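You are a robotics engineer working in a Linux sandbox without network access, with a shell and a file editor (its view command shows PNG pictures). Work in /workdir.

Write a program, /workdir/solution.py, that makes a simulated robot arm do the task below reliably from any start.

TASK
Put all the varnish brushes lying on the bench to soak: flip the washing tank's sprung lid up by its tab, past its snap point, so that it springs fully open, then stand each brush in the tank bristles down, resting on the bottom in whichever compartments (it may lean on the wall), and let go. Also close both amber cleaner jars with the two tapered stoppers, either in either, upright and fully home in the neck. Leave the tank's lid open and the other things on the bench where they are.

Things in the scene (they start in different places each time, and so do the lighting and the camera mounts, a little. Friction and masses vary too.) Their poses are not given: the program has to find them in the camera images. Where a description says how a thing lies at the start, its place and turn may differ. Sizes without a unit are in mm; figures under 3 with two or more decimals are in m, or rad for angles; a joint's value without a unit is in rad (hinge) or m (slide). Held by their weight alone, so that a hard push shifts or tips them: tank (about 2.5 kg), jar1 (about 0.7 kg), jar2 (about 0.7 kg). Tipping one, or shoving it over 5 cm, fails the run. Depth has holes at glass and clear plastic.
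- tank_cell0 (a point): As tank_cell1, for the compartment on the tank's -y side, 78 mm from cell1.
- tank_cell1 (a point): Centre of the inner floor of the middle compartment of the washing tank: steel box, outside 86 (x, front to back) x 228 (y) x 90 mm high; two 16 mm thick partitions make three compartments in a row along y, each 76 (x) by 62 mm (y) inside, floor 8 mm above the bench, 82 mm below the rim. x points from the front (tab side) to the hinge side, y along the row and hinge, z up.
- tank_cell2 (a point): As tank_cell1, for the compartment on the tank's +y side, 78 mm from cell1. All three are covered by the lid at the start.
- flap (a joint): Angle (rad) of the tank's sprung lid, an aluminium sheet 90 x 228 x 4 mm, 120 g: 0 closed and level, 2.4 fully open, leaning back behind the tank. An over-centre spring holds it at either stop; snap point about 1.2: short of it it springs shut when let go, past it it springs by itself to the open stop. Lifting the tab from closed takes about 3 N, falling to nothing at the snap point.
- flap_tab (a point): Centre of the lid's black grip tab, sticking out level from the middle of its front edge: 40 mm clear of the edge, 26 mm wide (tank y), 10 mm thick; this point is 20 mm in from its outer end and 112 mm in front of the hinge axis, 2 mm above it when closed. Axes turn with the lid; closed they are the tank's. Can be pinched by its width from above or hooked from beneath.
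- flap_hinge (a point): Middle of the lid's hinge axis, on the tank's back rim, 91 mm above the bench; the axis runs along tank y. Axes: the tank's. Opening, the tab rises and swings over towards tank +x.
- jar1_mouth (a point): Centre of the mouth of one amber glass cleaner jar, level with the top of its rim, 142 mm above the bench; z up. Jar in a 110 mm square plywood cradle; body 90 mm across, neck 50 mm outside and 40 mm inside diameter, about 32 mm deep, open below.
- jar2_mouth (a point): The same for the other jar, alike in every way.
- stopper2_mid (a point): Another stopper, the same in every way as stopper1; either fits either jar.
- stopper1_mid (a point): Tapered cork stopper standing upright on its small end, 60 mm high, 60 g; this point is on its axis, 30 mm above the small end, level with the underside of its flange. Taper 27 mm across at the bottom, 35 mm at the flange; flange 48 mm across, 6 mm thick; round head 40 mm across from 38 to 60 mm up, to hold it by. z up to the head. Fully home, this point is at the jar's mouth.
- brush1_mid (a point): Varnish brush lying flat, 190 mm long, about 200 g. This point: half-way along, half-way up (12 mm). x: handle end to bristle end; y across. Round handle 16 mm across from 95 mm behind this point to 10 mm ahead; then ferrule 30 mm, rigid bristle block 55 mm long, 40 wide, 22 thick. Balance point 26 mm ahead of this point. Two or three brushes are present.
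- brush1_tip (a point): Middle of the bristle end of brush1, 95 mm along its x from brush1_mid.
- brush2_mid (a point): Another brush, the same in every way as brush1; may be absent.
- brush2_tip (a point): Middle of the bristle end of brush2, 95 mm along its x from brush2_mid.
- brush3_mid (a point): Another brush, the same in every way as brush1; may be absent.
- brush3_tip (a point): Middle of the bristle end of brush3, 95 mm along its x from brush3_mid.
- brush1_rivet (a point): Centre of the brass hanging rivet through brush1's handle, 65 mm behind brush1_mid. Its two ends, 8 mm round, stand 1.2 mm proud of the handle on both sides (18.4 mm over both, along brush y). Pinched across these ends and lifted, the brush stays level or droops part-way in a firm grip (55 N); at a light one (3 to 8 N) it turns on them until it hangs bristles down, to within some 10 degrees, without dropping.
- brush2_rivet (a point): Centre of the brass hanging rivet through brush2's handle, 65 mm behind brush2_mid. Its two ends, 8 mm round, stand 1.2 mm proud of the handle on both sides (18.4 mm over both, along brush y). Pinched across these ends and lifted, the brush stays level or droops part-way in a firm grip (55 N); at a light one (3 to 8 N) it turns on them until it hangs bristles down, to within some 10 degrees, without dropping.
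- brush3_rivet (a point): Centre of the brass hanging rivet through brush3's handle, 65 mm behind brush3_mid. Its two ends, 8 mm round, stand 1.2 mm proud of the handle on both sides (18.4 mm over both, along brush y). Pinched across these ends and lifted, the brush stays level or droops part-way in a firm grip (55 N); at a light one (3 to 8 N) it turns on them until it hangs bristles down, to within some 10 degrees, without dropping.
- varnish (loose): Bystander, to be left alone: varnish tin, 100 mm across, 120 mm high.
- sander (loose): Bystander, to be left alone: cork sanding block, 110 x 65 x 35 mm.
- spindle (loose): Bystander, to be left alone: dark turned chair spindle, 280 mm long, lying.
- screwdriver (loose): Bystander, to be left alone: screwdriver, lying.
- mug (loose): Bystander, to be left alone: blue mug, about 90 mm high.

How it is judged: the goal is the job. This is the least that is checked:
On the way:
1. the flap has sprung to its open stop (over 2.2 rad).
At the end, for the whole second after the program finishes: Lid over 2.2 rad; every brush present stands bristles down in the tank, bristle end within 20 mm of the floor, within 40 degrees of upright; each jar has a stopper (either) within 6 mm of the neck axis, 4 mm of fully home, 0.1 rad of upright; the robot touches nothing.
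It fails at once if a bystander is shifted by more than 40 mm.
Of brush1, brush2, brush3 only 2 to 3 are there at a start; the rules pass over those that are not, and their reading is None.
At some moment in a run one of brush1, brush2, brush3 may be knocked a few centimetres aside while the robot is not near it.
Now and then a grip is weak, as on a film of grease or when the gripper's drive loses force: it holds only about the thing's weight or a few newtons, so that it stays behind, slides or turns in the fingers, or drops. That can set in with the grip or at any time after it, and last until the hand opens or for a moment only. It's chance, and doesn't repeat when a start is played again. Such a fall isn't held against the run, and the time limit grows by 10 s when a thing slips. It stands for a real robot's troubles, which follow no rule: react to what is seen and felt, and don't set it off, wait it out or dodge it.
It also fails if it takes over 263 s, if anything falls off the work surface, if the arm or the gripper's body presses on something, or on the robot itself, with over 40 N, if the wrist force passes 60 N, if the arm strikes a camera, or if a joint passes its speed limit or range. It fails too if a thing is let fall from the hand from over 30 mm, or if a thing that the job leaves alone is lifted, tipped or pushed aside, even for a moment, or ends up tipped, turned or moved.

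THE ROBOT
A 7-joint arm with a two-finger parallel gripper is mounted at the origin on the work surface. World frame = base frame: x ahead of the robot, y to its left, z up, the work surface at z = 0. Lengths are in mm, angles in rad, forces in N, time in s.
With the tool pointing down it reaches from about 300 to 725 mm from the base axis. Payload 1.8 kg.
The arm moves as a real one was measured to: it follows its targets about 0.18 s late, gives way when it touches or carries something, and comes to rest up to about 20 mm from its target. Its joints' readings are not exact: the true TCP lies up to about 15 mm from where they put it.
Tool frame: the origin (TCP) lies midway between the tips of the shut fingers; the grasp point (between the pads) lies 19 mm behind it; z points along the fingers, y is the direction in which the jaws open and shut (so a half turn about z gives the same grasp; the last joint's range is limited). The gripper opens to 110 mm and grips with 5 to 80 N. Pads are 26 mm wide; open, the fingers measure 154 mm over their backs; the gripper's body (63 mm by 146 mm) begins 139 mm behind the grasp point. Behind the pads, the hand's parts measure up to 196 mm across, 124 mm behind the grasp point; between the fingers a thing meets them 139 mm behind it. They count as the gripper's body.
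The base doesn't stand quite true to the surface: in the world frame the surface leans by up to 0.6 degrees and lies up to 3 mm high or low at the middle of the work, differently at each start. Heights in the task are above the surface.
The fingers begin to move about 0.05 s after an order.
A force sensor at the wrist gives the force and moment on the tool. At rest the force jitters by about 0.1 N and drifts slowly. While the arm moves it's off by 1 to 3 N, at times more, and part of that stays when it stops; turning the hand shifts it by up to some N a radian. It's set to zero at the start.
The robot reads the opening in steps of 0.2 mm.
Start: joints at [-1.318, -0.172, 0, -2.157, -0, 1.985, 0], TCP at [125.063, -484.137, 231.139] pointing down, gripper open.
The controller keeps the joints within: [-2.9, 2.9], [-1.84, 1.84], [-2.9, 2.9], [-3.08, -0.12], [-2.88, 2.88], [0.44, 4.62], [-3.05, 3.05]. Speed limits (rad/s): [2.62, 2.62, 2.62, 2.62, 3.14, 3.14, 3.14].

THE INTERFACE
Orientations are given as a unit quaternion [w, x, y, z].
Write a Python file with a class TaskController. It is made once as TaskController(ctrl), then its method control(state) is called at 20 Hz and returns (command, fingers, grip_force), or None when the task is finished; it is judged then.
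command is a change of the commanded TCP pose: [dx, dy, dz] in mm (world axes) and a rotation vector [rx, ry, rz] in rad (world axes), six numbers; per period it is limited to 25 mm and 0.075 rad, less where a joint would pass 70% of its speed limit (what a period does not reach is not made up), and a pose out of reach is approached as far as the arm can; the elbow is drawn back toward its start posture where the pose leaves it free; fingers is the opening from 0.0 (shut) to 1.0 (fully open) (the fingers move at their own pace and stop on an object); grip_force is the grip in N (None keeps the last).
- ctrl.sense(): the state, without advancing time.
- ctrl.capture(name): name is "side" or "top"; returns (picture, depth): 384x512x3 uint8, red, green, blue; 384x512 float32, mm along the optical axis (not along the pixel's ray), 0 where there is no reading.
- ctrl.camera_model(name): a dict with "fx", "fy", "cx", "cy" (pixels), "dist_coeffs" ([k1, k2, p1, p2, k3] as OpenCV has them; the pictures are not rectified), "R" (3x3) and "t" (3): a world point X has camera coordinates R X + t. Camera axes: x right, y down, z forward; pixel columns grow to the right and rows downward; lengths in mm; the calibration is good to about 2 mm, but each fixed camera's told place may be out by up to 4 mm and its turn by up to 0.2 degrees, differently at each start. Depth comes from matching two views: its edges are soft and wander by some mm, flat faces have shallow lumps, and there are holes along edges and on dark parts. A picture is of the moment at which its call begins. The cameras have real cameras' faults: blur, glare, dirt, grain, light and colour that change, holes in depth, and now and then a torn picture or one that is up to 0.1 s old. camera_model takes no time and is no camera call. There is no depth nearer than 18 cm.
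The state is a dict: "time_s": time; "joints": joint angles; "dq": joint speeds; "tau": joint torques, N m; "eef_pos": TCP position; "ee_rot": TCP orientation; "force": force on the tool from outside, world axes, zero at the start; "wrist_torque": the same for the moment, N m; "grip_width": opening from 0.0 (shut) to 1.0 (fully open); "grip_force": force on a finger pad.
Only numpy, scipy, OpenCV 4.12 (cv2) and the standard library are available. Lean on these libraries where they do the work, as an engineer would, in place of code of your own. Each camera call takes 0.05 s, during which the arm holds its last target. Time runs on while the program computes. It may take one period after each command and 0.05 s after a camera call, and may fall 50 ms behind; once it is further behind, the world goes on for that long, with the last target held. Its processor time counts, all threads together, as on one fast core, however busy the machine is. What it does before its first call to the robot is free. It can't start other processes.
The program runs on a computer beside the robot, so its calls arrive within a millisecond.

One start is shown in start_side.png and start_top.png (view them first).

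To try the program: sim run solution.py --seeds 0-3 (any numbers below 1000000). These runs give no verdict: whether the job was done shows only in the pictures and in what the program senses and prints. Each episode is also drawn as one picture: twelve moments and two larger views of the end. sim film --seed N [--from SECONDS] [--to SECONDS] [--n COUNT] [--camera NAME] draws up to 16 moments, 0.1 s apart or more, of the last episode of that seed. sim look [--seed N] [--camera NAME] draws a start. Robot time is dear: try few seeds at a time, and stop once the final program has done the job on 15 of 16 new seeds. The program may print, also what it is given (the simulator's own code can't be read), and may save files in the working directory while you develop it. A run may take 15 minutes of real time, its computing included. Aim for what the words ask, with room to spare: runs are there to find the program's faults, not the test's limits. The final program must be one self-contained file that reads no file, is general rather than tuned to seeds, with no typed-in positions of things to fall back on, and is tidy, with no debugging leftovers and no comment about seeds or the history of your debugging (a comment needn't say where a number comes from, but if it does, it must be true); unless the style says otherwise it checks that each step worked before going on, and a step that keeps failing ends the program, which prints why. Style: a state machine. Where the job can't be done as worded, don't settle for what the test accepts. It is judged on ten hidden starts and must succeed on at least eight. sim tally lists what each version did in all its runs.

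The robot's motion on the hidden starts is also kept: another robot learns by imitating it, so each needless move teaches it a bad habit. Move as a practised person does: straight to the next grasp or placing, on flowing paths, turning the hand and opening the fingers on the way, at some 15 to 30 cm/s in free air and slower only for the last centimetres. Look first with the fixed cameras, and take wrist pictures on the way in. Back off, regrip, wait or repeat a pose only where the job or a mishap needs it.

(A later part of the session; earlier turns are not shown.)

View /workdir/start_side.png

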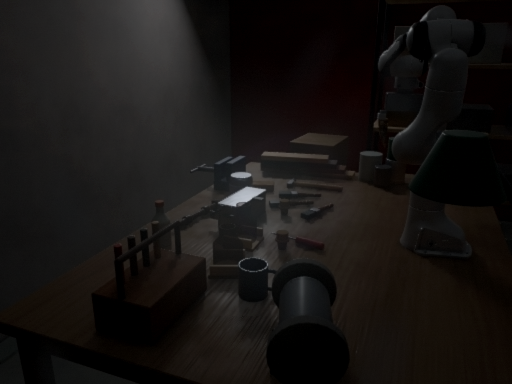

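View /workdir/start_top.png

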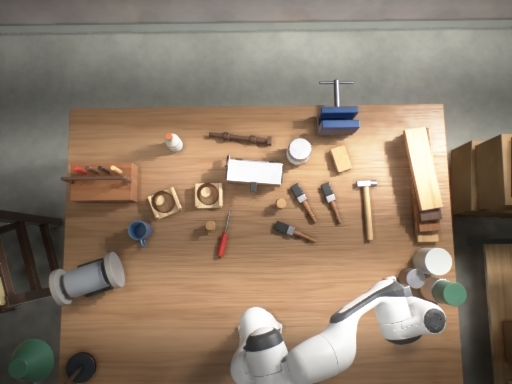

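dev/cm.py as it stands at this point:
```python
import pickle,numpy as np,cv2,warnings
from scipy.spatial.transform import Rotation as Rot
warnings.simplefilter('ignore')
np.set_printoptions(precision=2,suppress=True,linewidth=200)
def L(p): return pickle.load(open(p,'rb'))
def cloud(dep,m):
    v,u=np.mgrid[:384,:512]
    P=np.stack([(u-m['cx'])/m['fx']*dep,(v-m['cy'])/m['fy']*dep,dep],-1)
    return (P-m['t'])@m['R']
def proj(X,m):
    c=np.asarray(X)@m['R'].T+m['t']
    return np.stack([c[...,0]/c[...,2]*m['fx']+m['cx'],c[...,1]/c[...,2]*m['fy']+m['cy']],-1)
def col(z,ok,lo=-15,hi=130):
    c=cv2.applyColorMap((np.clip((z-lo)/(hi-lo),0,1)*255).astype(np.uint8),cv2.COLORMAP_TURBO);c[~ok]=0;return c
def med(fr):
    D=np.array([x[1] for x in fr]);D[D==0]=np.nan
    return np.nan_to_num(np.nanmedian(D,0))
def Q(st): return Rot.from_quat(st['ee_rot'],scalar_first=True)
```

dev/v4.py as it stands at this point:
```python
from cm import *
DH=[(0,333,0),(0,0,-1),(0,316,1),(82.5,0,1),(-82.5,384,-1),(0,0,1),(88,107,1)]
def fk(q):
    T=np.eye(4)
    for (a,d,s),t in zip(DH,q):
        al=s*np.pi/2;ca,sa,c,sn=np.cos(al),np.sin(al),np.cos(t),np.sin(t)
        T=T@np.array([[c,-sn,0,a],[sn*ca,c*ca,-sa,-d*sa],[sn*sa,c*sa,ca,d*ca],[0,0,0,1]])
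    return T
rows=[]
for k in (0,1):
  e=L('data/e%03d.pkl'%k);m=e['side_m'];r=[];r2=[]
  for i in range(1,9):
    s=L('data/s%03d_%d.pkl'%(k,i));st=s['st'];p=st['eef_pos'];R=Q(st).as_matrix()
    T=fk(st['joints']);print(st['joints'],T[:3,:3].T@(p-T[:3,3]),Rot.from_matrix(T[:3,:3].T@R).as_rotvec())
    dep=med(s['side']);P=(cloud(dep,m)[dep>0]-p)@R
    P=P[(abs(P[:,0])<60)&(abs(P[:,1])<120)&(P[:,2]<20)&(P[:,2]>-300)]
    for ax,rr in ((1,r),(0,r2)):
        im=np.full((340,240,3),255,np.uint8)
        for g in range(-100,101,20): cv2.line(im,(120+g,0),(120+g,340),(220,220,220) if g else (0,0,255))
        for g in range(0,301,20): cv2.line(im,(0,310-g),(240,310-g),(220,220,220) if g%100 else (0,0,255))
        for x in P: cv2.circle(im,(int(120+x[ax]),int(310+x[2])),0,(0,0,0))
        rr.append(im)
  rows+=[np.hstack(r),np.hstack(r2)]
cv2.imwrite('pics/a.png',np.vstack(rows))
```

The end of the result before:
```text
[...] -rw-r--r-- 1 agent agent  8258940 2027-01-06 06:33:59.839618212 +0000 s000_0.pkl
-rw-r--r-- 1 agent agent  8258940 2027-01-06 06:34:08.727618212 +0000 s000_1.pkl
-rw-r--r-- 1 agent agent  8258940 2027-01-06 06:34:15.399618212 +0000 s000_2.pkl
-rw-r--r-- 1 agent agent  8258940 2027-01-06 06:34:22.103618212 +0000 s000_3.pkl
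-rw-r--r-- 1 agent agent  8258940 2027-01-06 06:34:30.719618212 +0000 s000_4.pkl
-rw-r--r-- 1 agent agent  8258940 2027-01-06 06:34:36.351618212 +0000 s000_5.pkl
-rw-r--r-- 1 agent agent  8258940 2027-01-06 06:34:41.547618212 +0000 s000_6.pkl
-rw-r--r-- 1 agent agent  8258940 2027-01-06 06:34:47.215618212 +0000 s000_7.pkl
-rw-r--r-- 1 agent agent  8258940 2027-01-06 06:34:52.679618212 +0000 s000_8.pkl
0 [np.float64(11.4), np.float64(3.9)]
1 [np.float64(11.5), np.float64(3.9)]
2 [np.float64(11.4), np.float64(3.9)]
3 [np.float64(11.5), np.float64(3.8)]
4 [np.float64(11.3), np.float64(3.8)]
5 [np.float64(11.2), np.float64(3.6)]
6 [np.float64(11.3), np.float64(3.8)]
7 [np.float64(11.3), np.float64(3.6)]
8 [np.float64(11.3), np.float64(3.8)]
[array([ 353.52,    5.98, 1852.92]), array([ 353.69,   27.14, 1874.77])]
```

```bash
cd /workdir; for i in 0 1 2 3 4 5 6 7 8; do mv data/s000_$i.pkl data/s001_$i.pkl; done
sed -i 's/for k in (0,1):/for k in (1,):/' dev/v4.py; python3 dev/v4.py >/dev/null; python3 -c "
import cv2;a=cv2.imread('pics/a.png');cv2.imwrite('pics/a.png',a)"
```

View /workdir/pics/a.png

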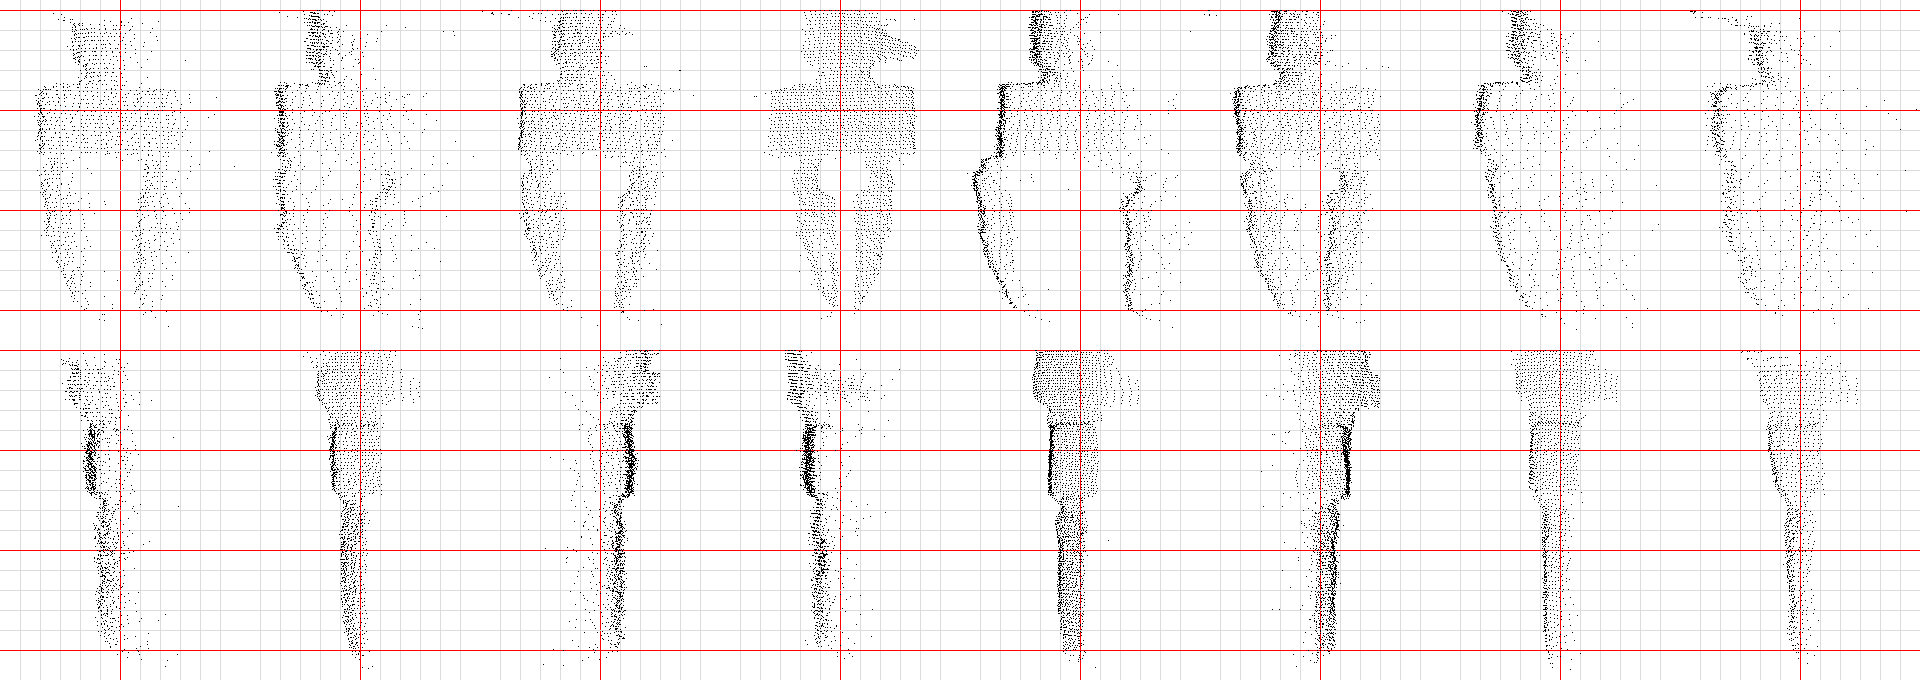

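```bash
cd /workdir; cat > dev/v5.py <<'E'
from cm import *
rows=[]
for k in (0,2,4,9):
    d=L('data/p%03d.pkl'%k)
    r=[]
    im=np.mean([x[0] for x in d['top']],0);im=(255*(im/np.percentile(im[130:280,130:350],99.5)).clip(0,1)).astype(np.uint8)[...,::-1]
    dep=med(d['top']);z=cloud(dep,d['top_m'])[...,2]
    f=lambda x:cv2.resize(x[150:260,140:310],None,fx=4,fy=4,interpolation=0)
    r=[f(im),f(col(z,dep>0,-10,110))]
    dep=med(d['side']);z=cloud(dep,d['side_m'])[...,1]
    r.append(cv2.resize(col(z,dep>0,-200,450)[170:280,180:330],None,fx=4,fy=4,interpolation=0))
    rows.append(np.hstack(r))
cv2.imwrite('pics/a.png',np.vstack(rows))
# temporal vs fixed noise
for k in (0,2,4):
    d=L('data/p%03d.pkl'%k)
    for n,sl in (('top',np.s_[255:300,260:350]),('side',np.s_[240:280,340:395])):
        Z=np.array([cloud(np.where(x[1]>0,x[1],np.nan),d[n+'_m'])[sl][...,2] for x in d[n]])
        print(n,np.nanmean(Z,(1,2)),np.nanstd(Z-np.nanmean(Z,0)).round(2),np.nanstd(np.nanmean(Z,0)).round(2),[round(float(np.std(cv2.blur(np.nan_to_num(z-np.nanmean(Z,0)),(9,9)))),2) for z in Z])
E
python3 dev/v5.py
```

View /workdir/pics/a.png

```text
top [4.21 4.04 3.25 3.89 3.98 4.39] 4.42 2.92 [1.13, 0.96, 1.16, 1.13, 1.22, 1.17]
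side [-0.84 -0.76 -0.97 -1.15 -0.98 -0.59] 1.63 1.85 [0.55, 0.89, 0.47, 0.87, 0.68, 0.81]
top [0.78 1.06 0.7  1.12 1.21 1.25] 4.54 2.92 [1.26, 0.98, 1.06, 1.24, 1.21, 1.27]
side [2.97 2.95 3.19 3.03 2.49 2.69] 1.64 1.62 [0.57, 0.78, 0.73, 0.66, 0.6, 0.78]
top [ 9.23 10.34  9.63  9.86  9.5   9.93] 4.48 2.47 [0.95, 1.28, 1.38, 0.98, 0.99, 0.96]
side [0.6  1.4  1.12 1.54 1.13 0.83] 1.77 1.62 [0.61, 0.82, 0.89, 0.74, 0.81, 0.87]
```

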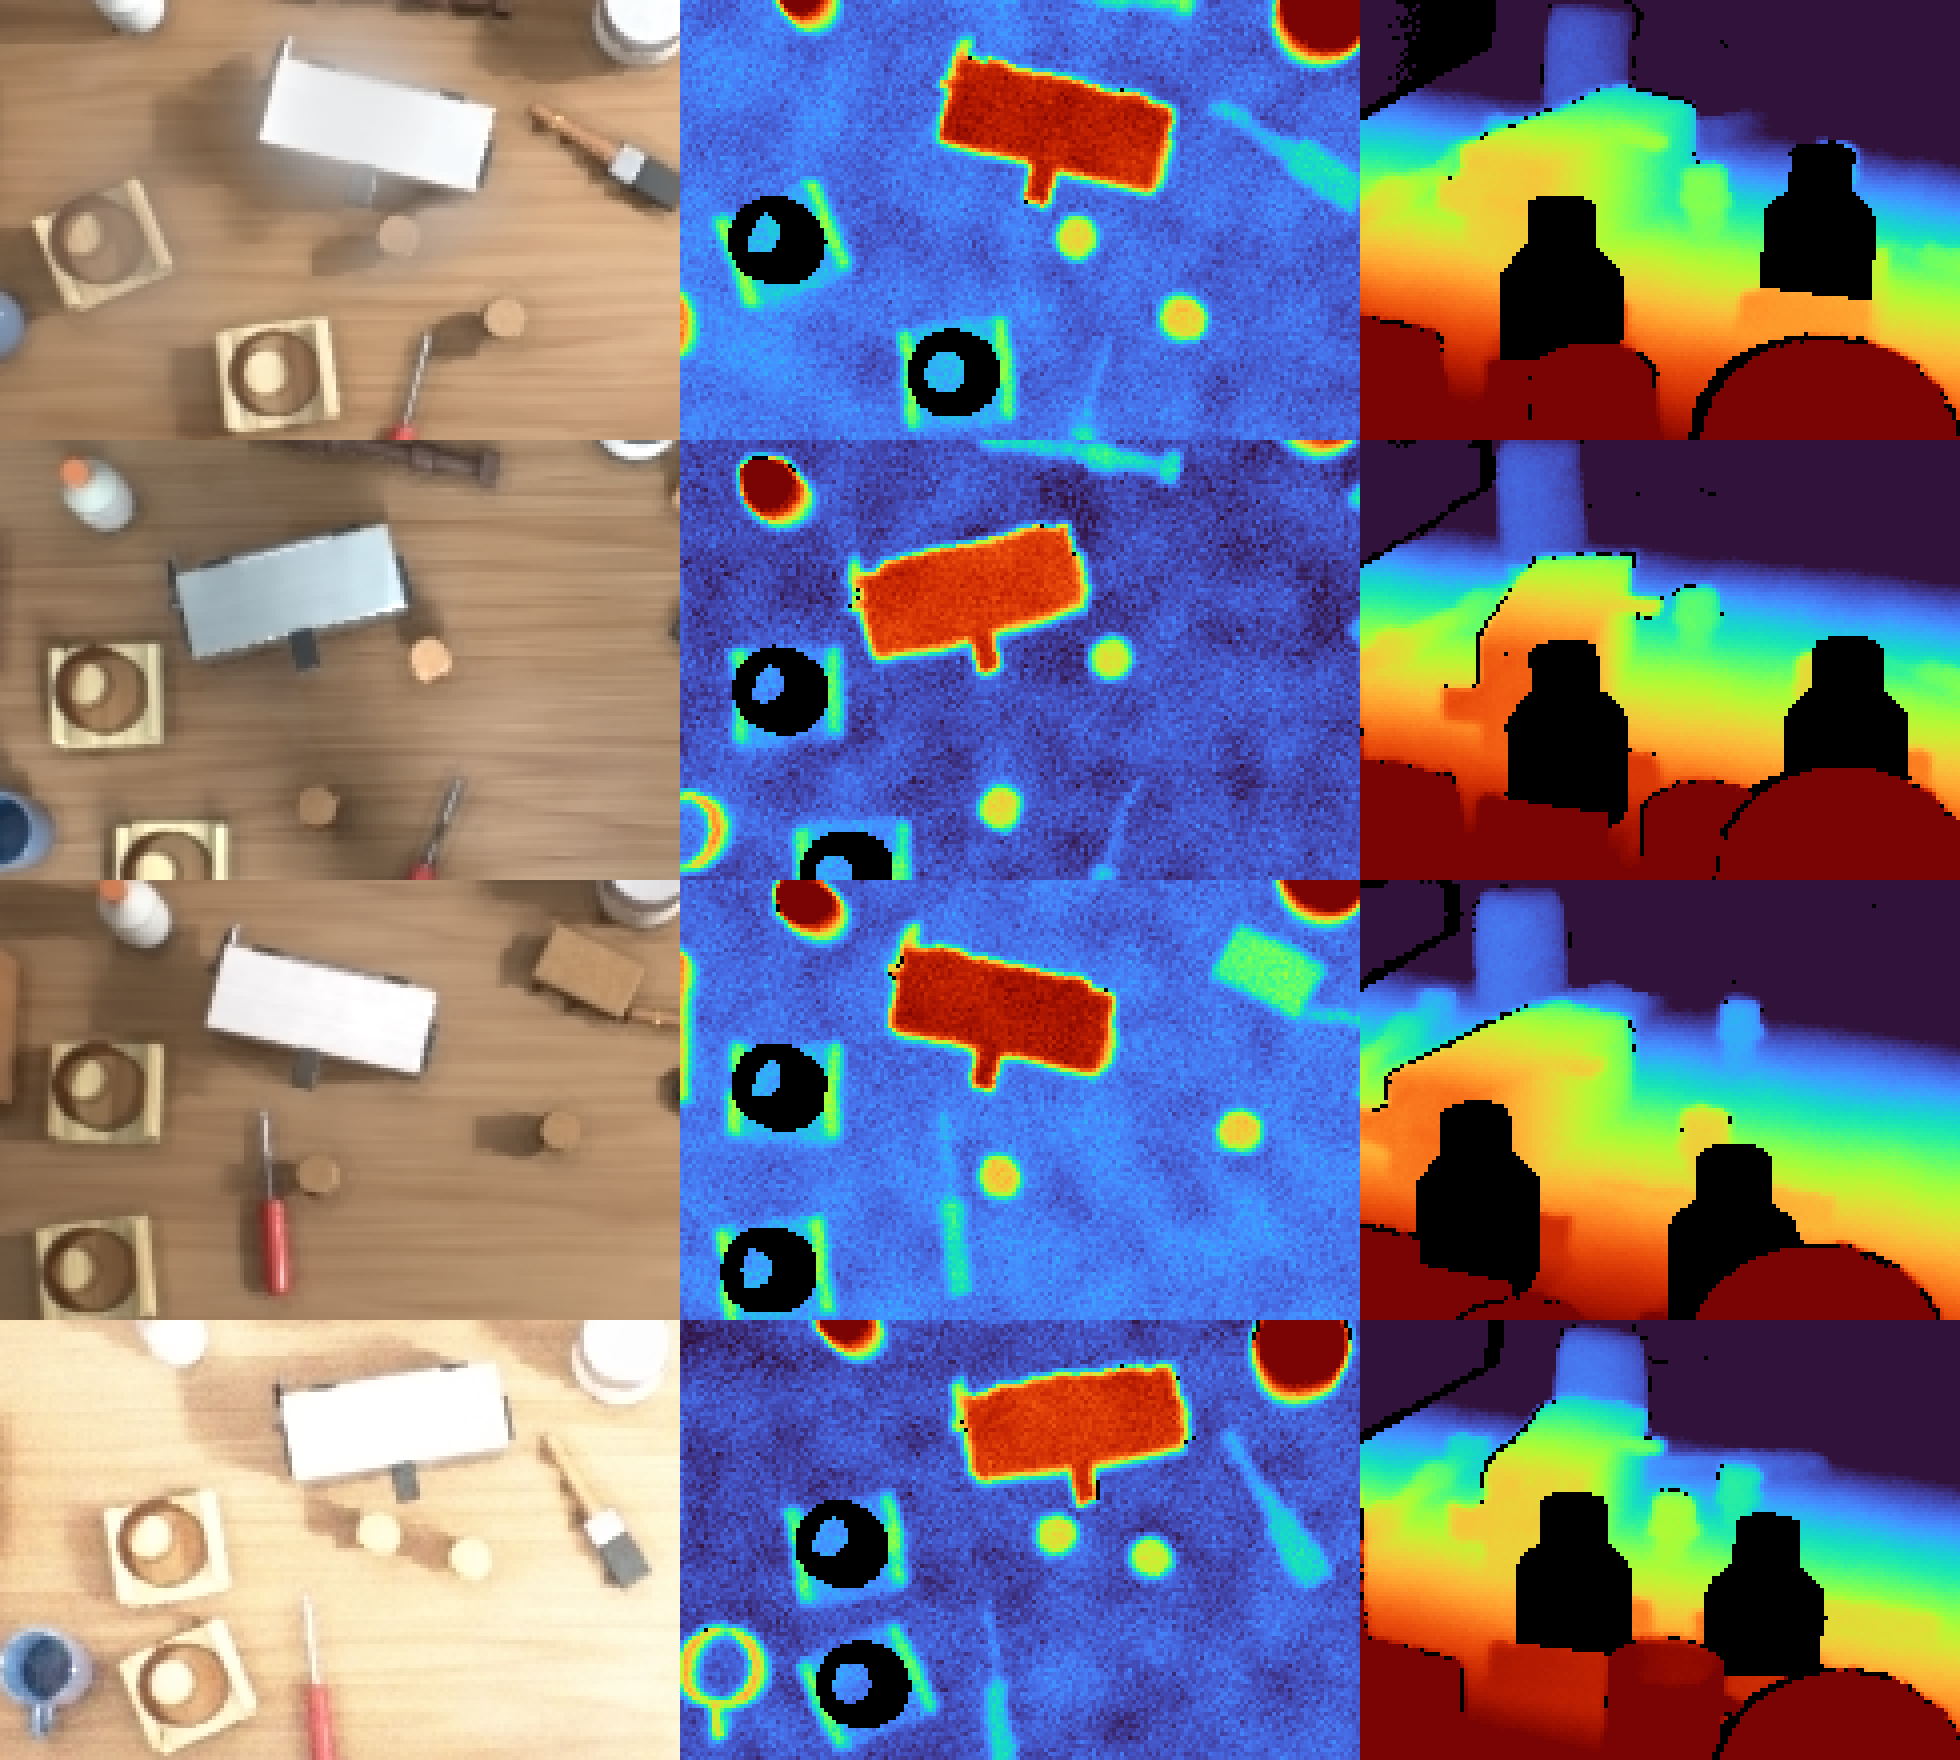

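```bash
cd /workdir; cat > dev/vis.py <<'E'
import cv2
import numpy as np
from scipy import ndimage
from scipy.optimize import least_squares, minimize
from scipy.spatial import ConvexHull
from scipy.spatial.transform import Rotation as Rot

def rot2(a):
    return np.array([[np.cos(a), -np.sin(a)], [np.sin(a), np.cos(a)]])

class Camera:
    def __init__(self, model):
        self.R, self.t = np.asarray(model["R"]), np.asarray(model["t"])
        self.K = np.array([[model["fx"], 0, model["cx"]], [0, model["fy"], model["cy"]], [0, 0, 1]])
        self.dist = np.asarray(model["dist_coeffs"], float)
        self.centre = -self.R.T @ self.t
        v, u = np.mgrid[:384, :512].astype(np.float32)
        xy = cv2.undistortPoints(np.stack([u, v], -1).reshape(-1, 1, 2), self.K, self.dist)
        self.rays = (np.dstack([xy.reshape(384, 512, 2), np.ones((384, 512))]) @ self.R).astype(np.float32)

    def project(self, points):
        points = np.asarray(points, float)
        uv = cv2.projectPoints(points.reshape(-1, 3), cv2.Rodrigues(self.R)[0], self.t, self.K, self.dist)[0]
        return uv.reshape(points.shape[:-1] + (2,))

    def on_level(self, z):
        return self.centre[:2] + self.rays[..., :2] * ((z - self.centre[2]) / self.rays[..., 2:])

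def merge(depths):
    stack = np.sort(np.where(np.array(depths) > 0, depths, np.inf), axis=0)
    count = np.isfinite(stack).sum(0)
    lo, hi = (np.take_along_axis(stack, i[None], 0)[0] for i in (np.maximum(count - 1, 0) // 2, count // 2))
    return np.where(count > 0, (lo + hi) / 2, np.nan).astype(np.float32)

CELL=4.
GX=np.arange(130,860,CELL);GY=np.arange(-700,640,CELL)
GRID=np.stack(np.meshgrid(GX,GY,indexing='ij'),-1)

class Relief:
    def __init__(self, height, half, level, turns):
        self.half=np.array(half,float); self.level=level
        x,y=np.mgrid[-160:161,-160:161].astype(np.float32)
        self.map=cv2.GaussianBlur(height(x,y).astype(np.float32),(0,0),3.5)
        self.support=ndimage.distance_transform_edt(height(x,y)<=0)
        n=int(np.hypot(*half)/CELL)+1
        g=np.stack(np.mgrid[-n:n+1,-n:n+1],-1)*CELL
        self.stamps=[(a,self.at(g@rot2(a)).astype(np.float32)) for a in turns]
    def at(self,xy,m=None):
        return ndimage.map_coordinates(self.map if m is None else m,np.moveaxis(xy,-1,0)+160,order=1,mode='nearest')

def box(x,y,x0,x1,w): return (x>=x0)&(x<=x1)&(abs(y)<=w/2)
def brush_h(x,y):
    return np.where(box(x,y,10,95,40),23,box(x,y,-95,10,16)*(12+np.sqrt(np.maximum(64-y*y,0))))
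TURN=np.arange(0,2*np.pi,np.pi/18)
BRUSH=Relief(brush_h,(105,30),18,TURN)
STOPPER=Relief(lambda x,y:np.where(np.hypot(x,y)<=20,60,36*(np.hypot(x,y)<=24)),(30,30),48,[0])
LID=Relief(lambda x,y:93*(box(x,y,-45,45,228)|box(x,y,-85,0,26)),(90,125),80,TURN)
E
cat > dev/v6.py <<'E'
from cm import *
from vis import *
import time
def bench(cam,z):
    xy=cam.on_level(0);ok=(abs(xy[...,0]-480)<330)&(abs(xy[...,1])<560)&(abs(z)<25)
    A=np.dstack([np.ones(z.shape),xy/500]);w=ok
    for lim in (8,6,6):
        c=np.linalg.lstsq(A[w][::5],z[w][::5],rcond=None)[0];w=ok&(abs(z-A@c)<lim)
    return A@c,c
def fit(cam,H,rel,pose):
    xy=cam.on_level(rel.level);near=(np.linalg.norm(xy-pose[:2],axis=-1)<160)&np.isfinite(H)
    P,h=xy[near],H[near]
    for _ in range(2):
        k=rel.at((P-pose[:2])@rot2(pose[2]),rel.support)<14
        r=least_squares(lambda p:rel.at((P[k]-p[:2])@rot2(p[2]))+p[3]-h[k],[*pose[:3],0],loss='soft_l1',f_scale=4,x_scale=[1,1,.01,1],max_nfev=15)
        pose=r.x
    return pose,np.sqrt(np.mean(r.fun**2))
def search(cam,H,rel,n):
    uv=cam.project(np.dstack([GRID,np.full(GRID.shape[:2],rel.level)])).astype(np.float32)
    O=cv2.remap(np.nan_to_num(H).clip(-10,200).astype(np.float32),uv,None,1)
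    S=[]
    for a,t in rel.stamps:
        m=t.shape[0]//2;g=np.stack(np.mgrid[-m:m+1,-m:m+1],-1)*CELL
        w=(rel.at(g@rot2(a),rel.support)<14).astype(np.float32)
        S.append(np.pad(cv2.matchTemplate(O,t,cv2.TM_SQDIFF,mask=w)/(w*t*t).sum(),m,constant_values=9))
    S=np.array(S);B=S.min(0);out=[]
    for _ in range(n):
        i,j=np.unravel_index(B.argmin(),B.shape);out.append((np.r_[GRID[i,j],rel.stamps[S[:,i,j].argmin()][0]],B[i,j]));cv2.circle(B,(j,i),11,9,-1)
    return out
if __name__=='__main__':
  ims=[]
  for k in range(12):
    d=L('data/p%03d.pkl'%k);cam=Camera(d['top_m'])
    dep=merge([x[1] for x in d['top'][:4]]);z=cam.centre[2]+cam.rays[...,2]*dep
    pl,c=bench(cam,z);H=z-pl
    im=np.mean([x[0] for x in d['top']],0);im=(255*(im/np.percentile(im[130:280,130:350],99.5)).clip(0,1)).astype(np.uint8)[...,::-1]
    im=cv2.resize(im,None,fx=5,fy=5,interpolation=cv2.INTER_CUBIC)
    def poly(P,zz,pose,c=(0,255,0)):
        uv=cam.project(np.c_[np.array(P)@rot2(pose[2]).T+pose[:2],np.full(len(P),zz)]);cv2.polylines(im,[((uv+.5)*5-.5).round().astype(np.int32)],True,c)
    print(k,c)
    for name,rel,n in (('brush',BRUSH,5),('stop',STOPPER,3),('lid',LID,2)):
        t=time.time();res=search(cam,H,rel,n);t=time.time()-t;s=''
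        for p,sc in res:
            p,r=fit(cam,H,rel,p);s+=' [%.0f %.0f %.2f  s%.2f r%.1f]'%(*p[:3],sc,r)
            if sc<.2:
                if name=='brush':poly([(-95,-8),(10,-8),(10,-20),(95,-20),(95,20),(10,20),(10,8),(-95,8)],18,p)
                if name=='stop':poly([(20*np.cos(a),20*np.sin(a)) for a in TURN],60,p)
                if name=='lid':poly([(-45,-114),(45,-114),(45,114),(-45,114),(-45,13),(-85,13),(-85,-13),(-45,-13)],94,p)
        print('  ',name,'%.2f'%t,s)
    hole=cv2.morphologyEx(np.isnan(dep).astype(np.uint8),cv2.MORPH_OPEN,np.ones((2,2)))
    hole=np.isnan(dep)
    lab,n=ndimage.label(ndimage.binary_fill_holes(hole))
    for i in range(1,n+1):
        m=lab==i
        if 250<m.sum()<600:
            p=cam.on_level(52)[m].mean(0);isl=m&~hole;q=cam.on_level(126)[isl].mean(0) if isl.any() else 0
            print('   jar',p,m.sum(),q-p,isl.sum())
            poly([(20*np.cos(a),20*np.sin(a)) for a in TURN],142,np.r_[p,0]);poly([(45*np.cos(a),45*np.sin(a)) for a in TURN],50,np.r_[p,0])
    ims.append(im[750:1400,680:1900])
  for j in range(2):cv2.imwrite('pics/%s.png'%'ab'[j],np.vstack([np.hstack(ims[j*6+i*2:j*6+i*2+2]) for i in range(3)]))
E
python3 dev/v6.py
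```

View /workdir/pics/a.png

```text
0 [4.94 0.06 3.14]
   brush 1.32  [622 -140 4.13  s0.11 r3.6] [420 -332 0.76  s0.12 r3.7] [566 -222 0.94  s0.28 r7.1] [488 -533 3.32  s0.30 r7.5] [618 -567 1.79  s0.31 r7.5]
   stop 0.07  [525 85 -0.63  s0.02 r3.5] [440 -27 -0.77  s0.04 r4.7] [802 164 -7.08  s0.30 r16.7]
   lid 0.87  [642 105 6.04  s0.06 r12.5] [642 104 6.03  s0.27 r11.3]
   jar [523.43 401.1 ] 425 [-0.95 -3.63] 57
   jar [383.68 212.99] 405 [-0.07  0.17] 82
1 [-0.49  5.09  0.68]
   brush 1.26  [496 -429 4.23  s0.07 r3.1] [529 -189 3.96  s0.10 r3.5] [598 -225 4.08  s0.13 r3.7] [440 191 3.11  s0.21 r5.9] [549 -313 1.18  s0.26 r6.7]
   stop 0.05  [430 -85 -0.40  s0.02 r4.1] [559 34 0.35  s0.06 r5.7] [789 12 -0.86  s0.35 r17.1]
   lid 0.84  [631 223 0.06  s0.06 r15.5] [631 223 0.06  s0.24 r15.5]
   jar [572.48 435.76] 411 [-2.33 -4.6 ] 48
   jar [359.25 385.42] 412 [-0.37 -2.25] 64
2 [ 3.08 -3.15  1.55]
   brush 1.35  [525 -280 0.87  s0.04 r3.1] [584 -365 4.01  s0.08 r4.1] [514 -435 0.71  s0.29 r7.5] [316 77 2.77  s0.30 r6.1] [493 -526 0.35  s0.30 r7.5]
   stop 0.05  [543 64 -0.16  s0.01 r3.2] [387 184 -0.14  s0.02 r3.6] [791 183 2.27  s0.33 r17.2]
   lid 0.86  [615 211 0.23  s0.07 r15.5] [614 212 0.23  s0.29 r15.3]
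   jar [515.4 416.6] 417 [-0.56 -3.05] 54
   jar [320.98 346.11] 411 [ 0.66 -0.2 ] 73
3 [-0.04  2.06  3.56]
   brush 1.38  [472 -283 2.79  s0.08 r4.1] [620 -339 0.98  s0.15 r4.0] [317 186 3.49  s0.26 r6.1] [378 -246 5.87  s0.26 r6.9] [474 -562 3.46  s0.32 r7.7]
   stop 0.05  [462 171 -2.25  s0.02 r4.9] [416 -126 0.04  s0.04 r5.2] [773 163 -0.34  s0.39 r18.1]
   lid 0.92  [536 31 6.07  s0.05 r13.4] [536 32 6.08  s0.27 r12.9]
   jar [562.43 414.56] 423 [-2.02 -3.39] 53
   jar [386.23 316.21] 407 [-0.05 -0.18] 79
4 [11.02 -3.26 -1.37]
   brush 1.54  [518 -283 0.92  s0.09 r3.5] [487 -457 3.25  s0.11 r3.5] [635 -244 4.59  s0.14 r5.0] [621 -345 1.41  s0.24 r6.4] [583 -203 4.02  s0.27 r7.0]
   stop 0.05  [513 -73 -0.05  s0.02 r3.8] [461 183 -0.01  s0.02 r4.3] [417 -457 1.43  s0.38 r19.0]
   lid 0.83  [636 184 6.06  s0.05 r13.4] [636 183 6.06  s0.28 r12.4]
   jar [553.54 422.75] 413 [-0.64 -3.52] 47
   jar [358.33 425.52] 421 [ 0.79 -3.48] 57
5 [ 8.28 -3.21 -0.62]
   brush 1.45  [428 -459 1.42  s0.10 r4.1] [483 -110 5.51  s0.15 r3.8] [545 -339 1.64  s0.18 r4.6] [448 -360 4.44  s0.28 r6.6] [408 169 3.23  s0.33 r7.3]
   stop 0.05  [418 -138 0.12  s0.02 r3.6] [497 -0 -0.35  s0.03 r5.2] [437 -387 2.47  s0.39 r19.1]
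   lid 0.86  [624 27 -0.06  s0.06 r13.2] [624 28 -0.05  s0.27 r12.5]
   jar [536.88 412.69] 423 [-0.11 -3.38] 52
   jar [492.79 258.87] 402 [0.49 0.33] 78
6 [-4.41  0.33  4.43]
   brush 1.35  [430 -392 0.51  s0.09 r3.6] [608 -219 1.86  s0.12 r3.5] [478 -147 2.18  s0.15 r3.5] [480 -528 0.02  s0.25 r6.9] [516 -345 3.63  s0.27 r6.3]
   stop 0.05  [418 102 -0.24  s0.02 r3.6] [427 16 1.16  s0.03 r4.4] [788 36 0.68  s0.33 r17.4]
   lid 0.82  [541 119 6.17  s0.06 r13.9] [541 119 6.17  s0.26 r13.1]
   jar [569.8  412.11] 422 [-1.83 -4.3 ] 51
   jar [349.58 383.51] 424 [-0.45 -1.41] 69
7 [ 1.21 -1.63 -0.36]
   brush 1.36  [458 -251 1.91  s0.07 r3.7] [525 -399 0.83  s0.08 r3.8] [595 -322 3.99  s0.33 r9.8] [462 -546 6.07  s0.36 r8.0] [443 192 3.29  s0.36 r6.8]
   stop 0.05  [491 69 0.27  s0.02 r3.7] [436 -88 -0.02  s0.03 r4.0] [769 -66 2.55  s0.38 r17.9]
   lid 0.88  [653 121 0.14  s0.06 r16.2] [652 120 3.27  s0.28 r21.8]
   jar [534.53 365.5 ] 414 [-0.39 -1.7 ] 62
   jar [409.63 303.59] 412 [-0.49  0.53] 78
8 [-0.94  3.85  3.96]
   brush 1.60  [562 -52 5.62  s0.08 r3.6] [546 -318 0.76  s0.12 r3.7] [291 166 3.14  s0.26 r6.7] [644 -112 2.55  s0.31 r6.6] [620 -251 3.86  s0.32 r7.5]
   stop 0.07  [429 28 -0.88  s0.02 r4.4] [432 118 0.63  s0.03 r4.4] [794 170 2.24  s0.33 r16.8]
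   lid 0.86  [640 126 -0.09  s0.08 r14.1] [639 128 3.05  s0.28 r22.3]
   jar [554.91 375.03] 419 [-2.65 -3.08] 55
   jar [427.59 241.01] 401 [-0.25  0.28] 79
9 [ 4.6  -2.61 -1.92]
   brush 1.35  [390 -425 5.92  s0.05 r3.3] [585 -120 3.65  s0.08 r3.9] [587 -322 3.63  s0.09 r3.9] [485 -461 2.78  s0.27 r6.6] [495 -164 0.42  s0.30 r7.1]
   stop 0.07  [557 114 0.04  s0.03 r4.0] [530 14 0.27  s0.03 r4.1] [813 181 4.59  s0.34 r17.4]
   lid 0.91  [674 92 0.13  s0.05 r14.2] [674 93 0.13  s0.28 r14.2]
   jar [552.68 343.41] 403 [-0.71 -1.03] 63
   jar [403.06 321.6 ] 411 [ 0.12 -0.04] 77
10 [-0.23 -3.75  3.21]
   brush 1.45  [560 -423 4.19  s0.09 r4.1] [554 -254 0.00  s0.09 r4.0] [422 -550 3.00  s0.31 r7.7] [398 210 2.87  s0.32 r6.6] [309 232 6.11  s0.35 r7.2]
   stop 0.05  [445 103 -0.27  s0.03 r4.1] [464 -47 -0.17  s0.04 r3.9] [524 -473 -0.39  s0.37 r18.5]
   lid 0.95  [605 82 6.11  s0.03 r10.5] [605 82 6.11  s0.28 r10.2]
   jar [545.22 329.01] 401 [ 0.55 -1.49] 67
   jar [409.72 402.01] 417 [-0.33 -2.39] 64
11 [-3.03  1.14 -1.64]
   brush 1.41  [416 -100 1.41  s0.07 r3.7] [505 -276 5.28  s0.09 r3.7] [593 -170 5.49  s0.17 r4.3] [459 168 3.16  s0.24 r6.2] [556 -361 2.10  s0.24 r6.6]
   stop 0.05  [515 48 -0.17  s0.02 r4.7] [515 254 0.17  s0.03 r3.4] [807 138 4.13  s0.31 r17.2]
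   lid 0.84  [642 67 6.04  s0.06 r13.7] [642 67 6.04  s0.29 r13.0]
   jar [579.58 396.97] 409 [-1.45 -2.78] 50
   jar [390.55 296.31] 399 [0.03 0.21] 75
```

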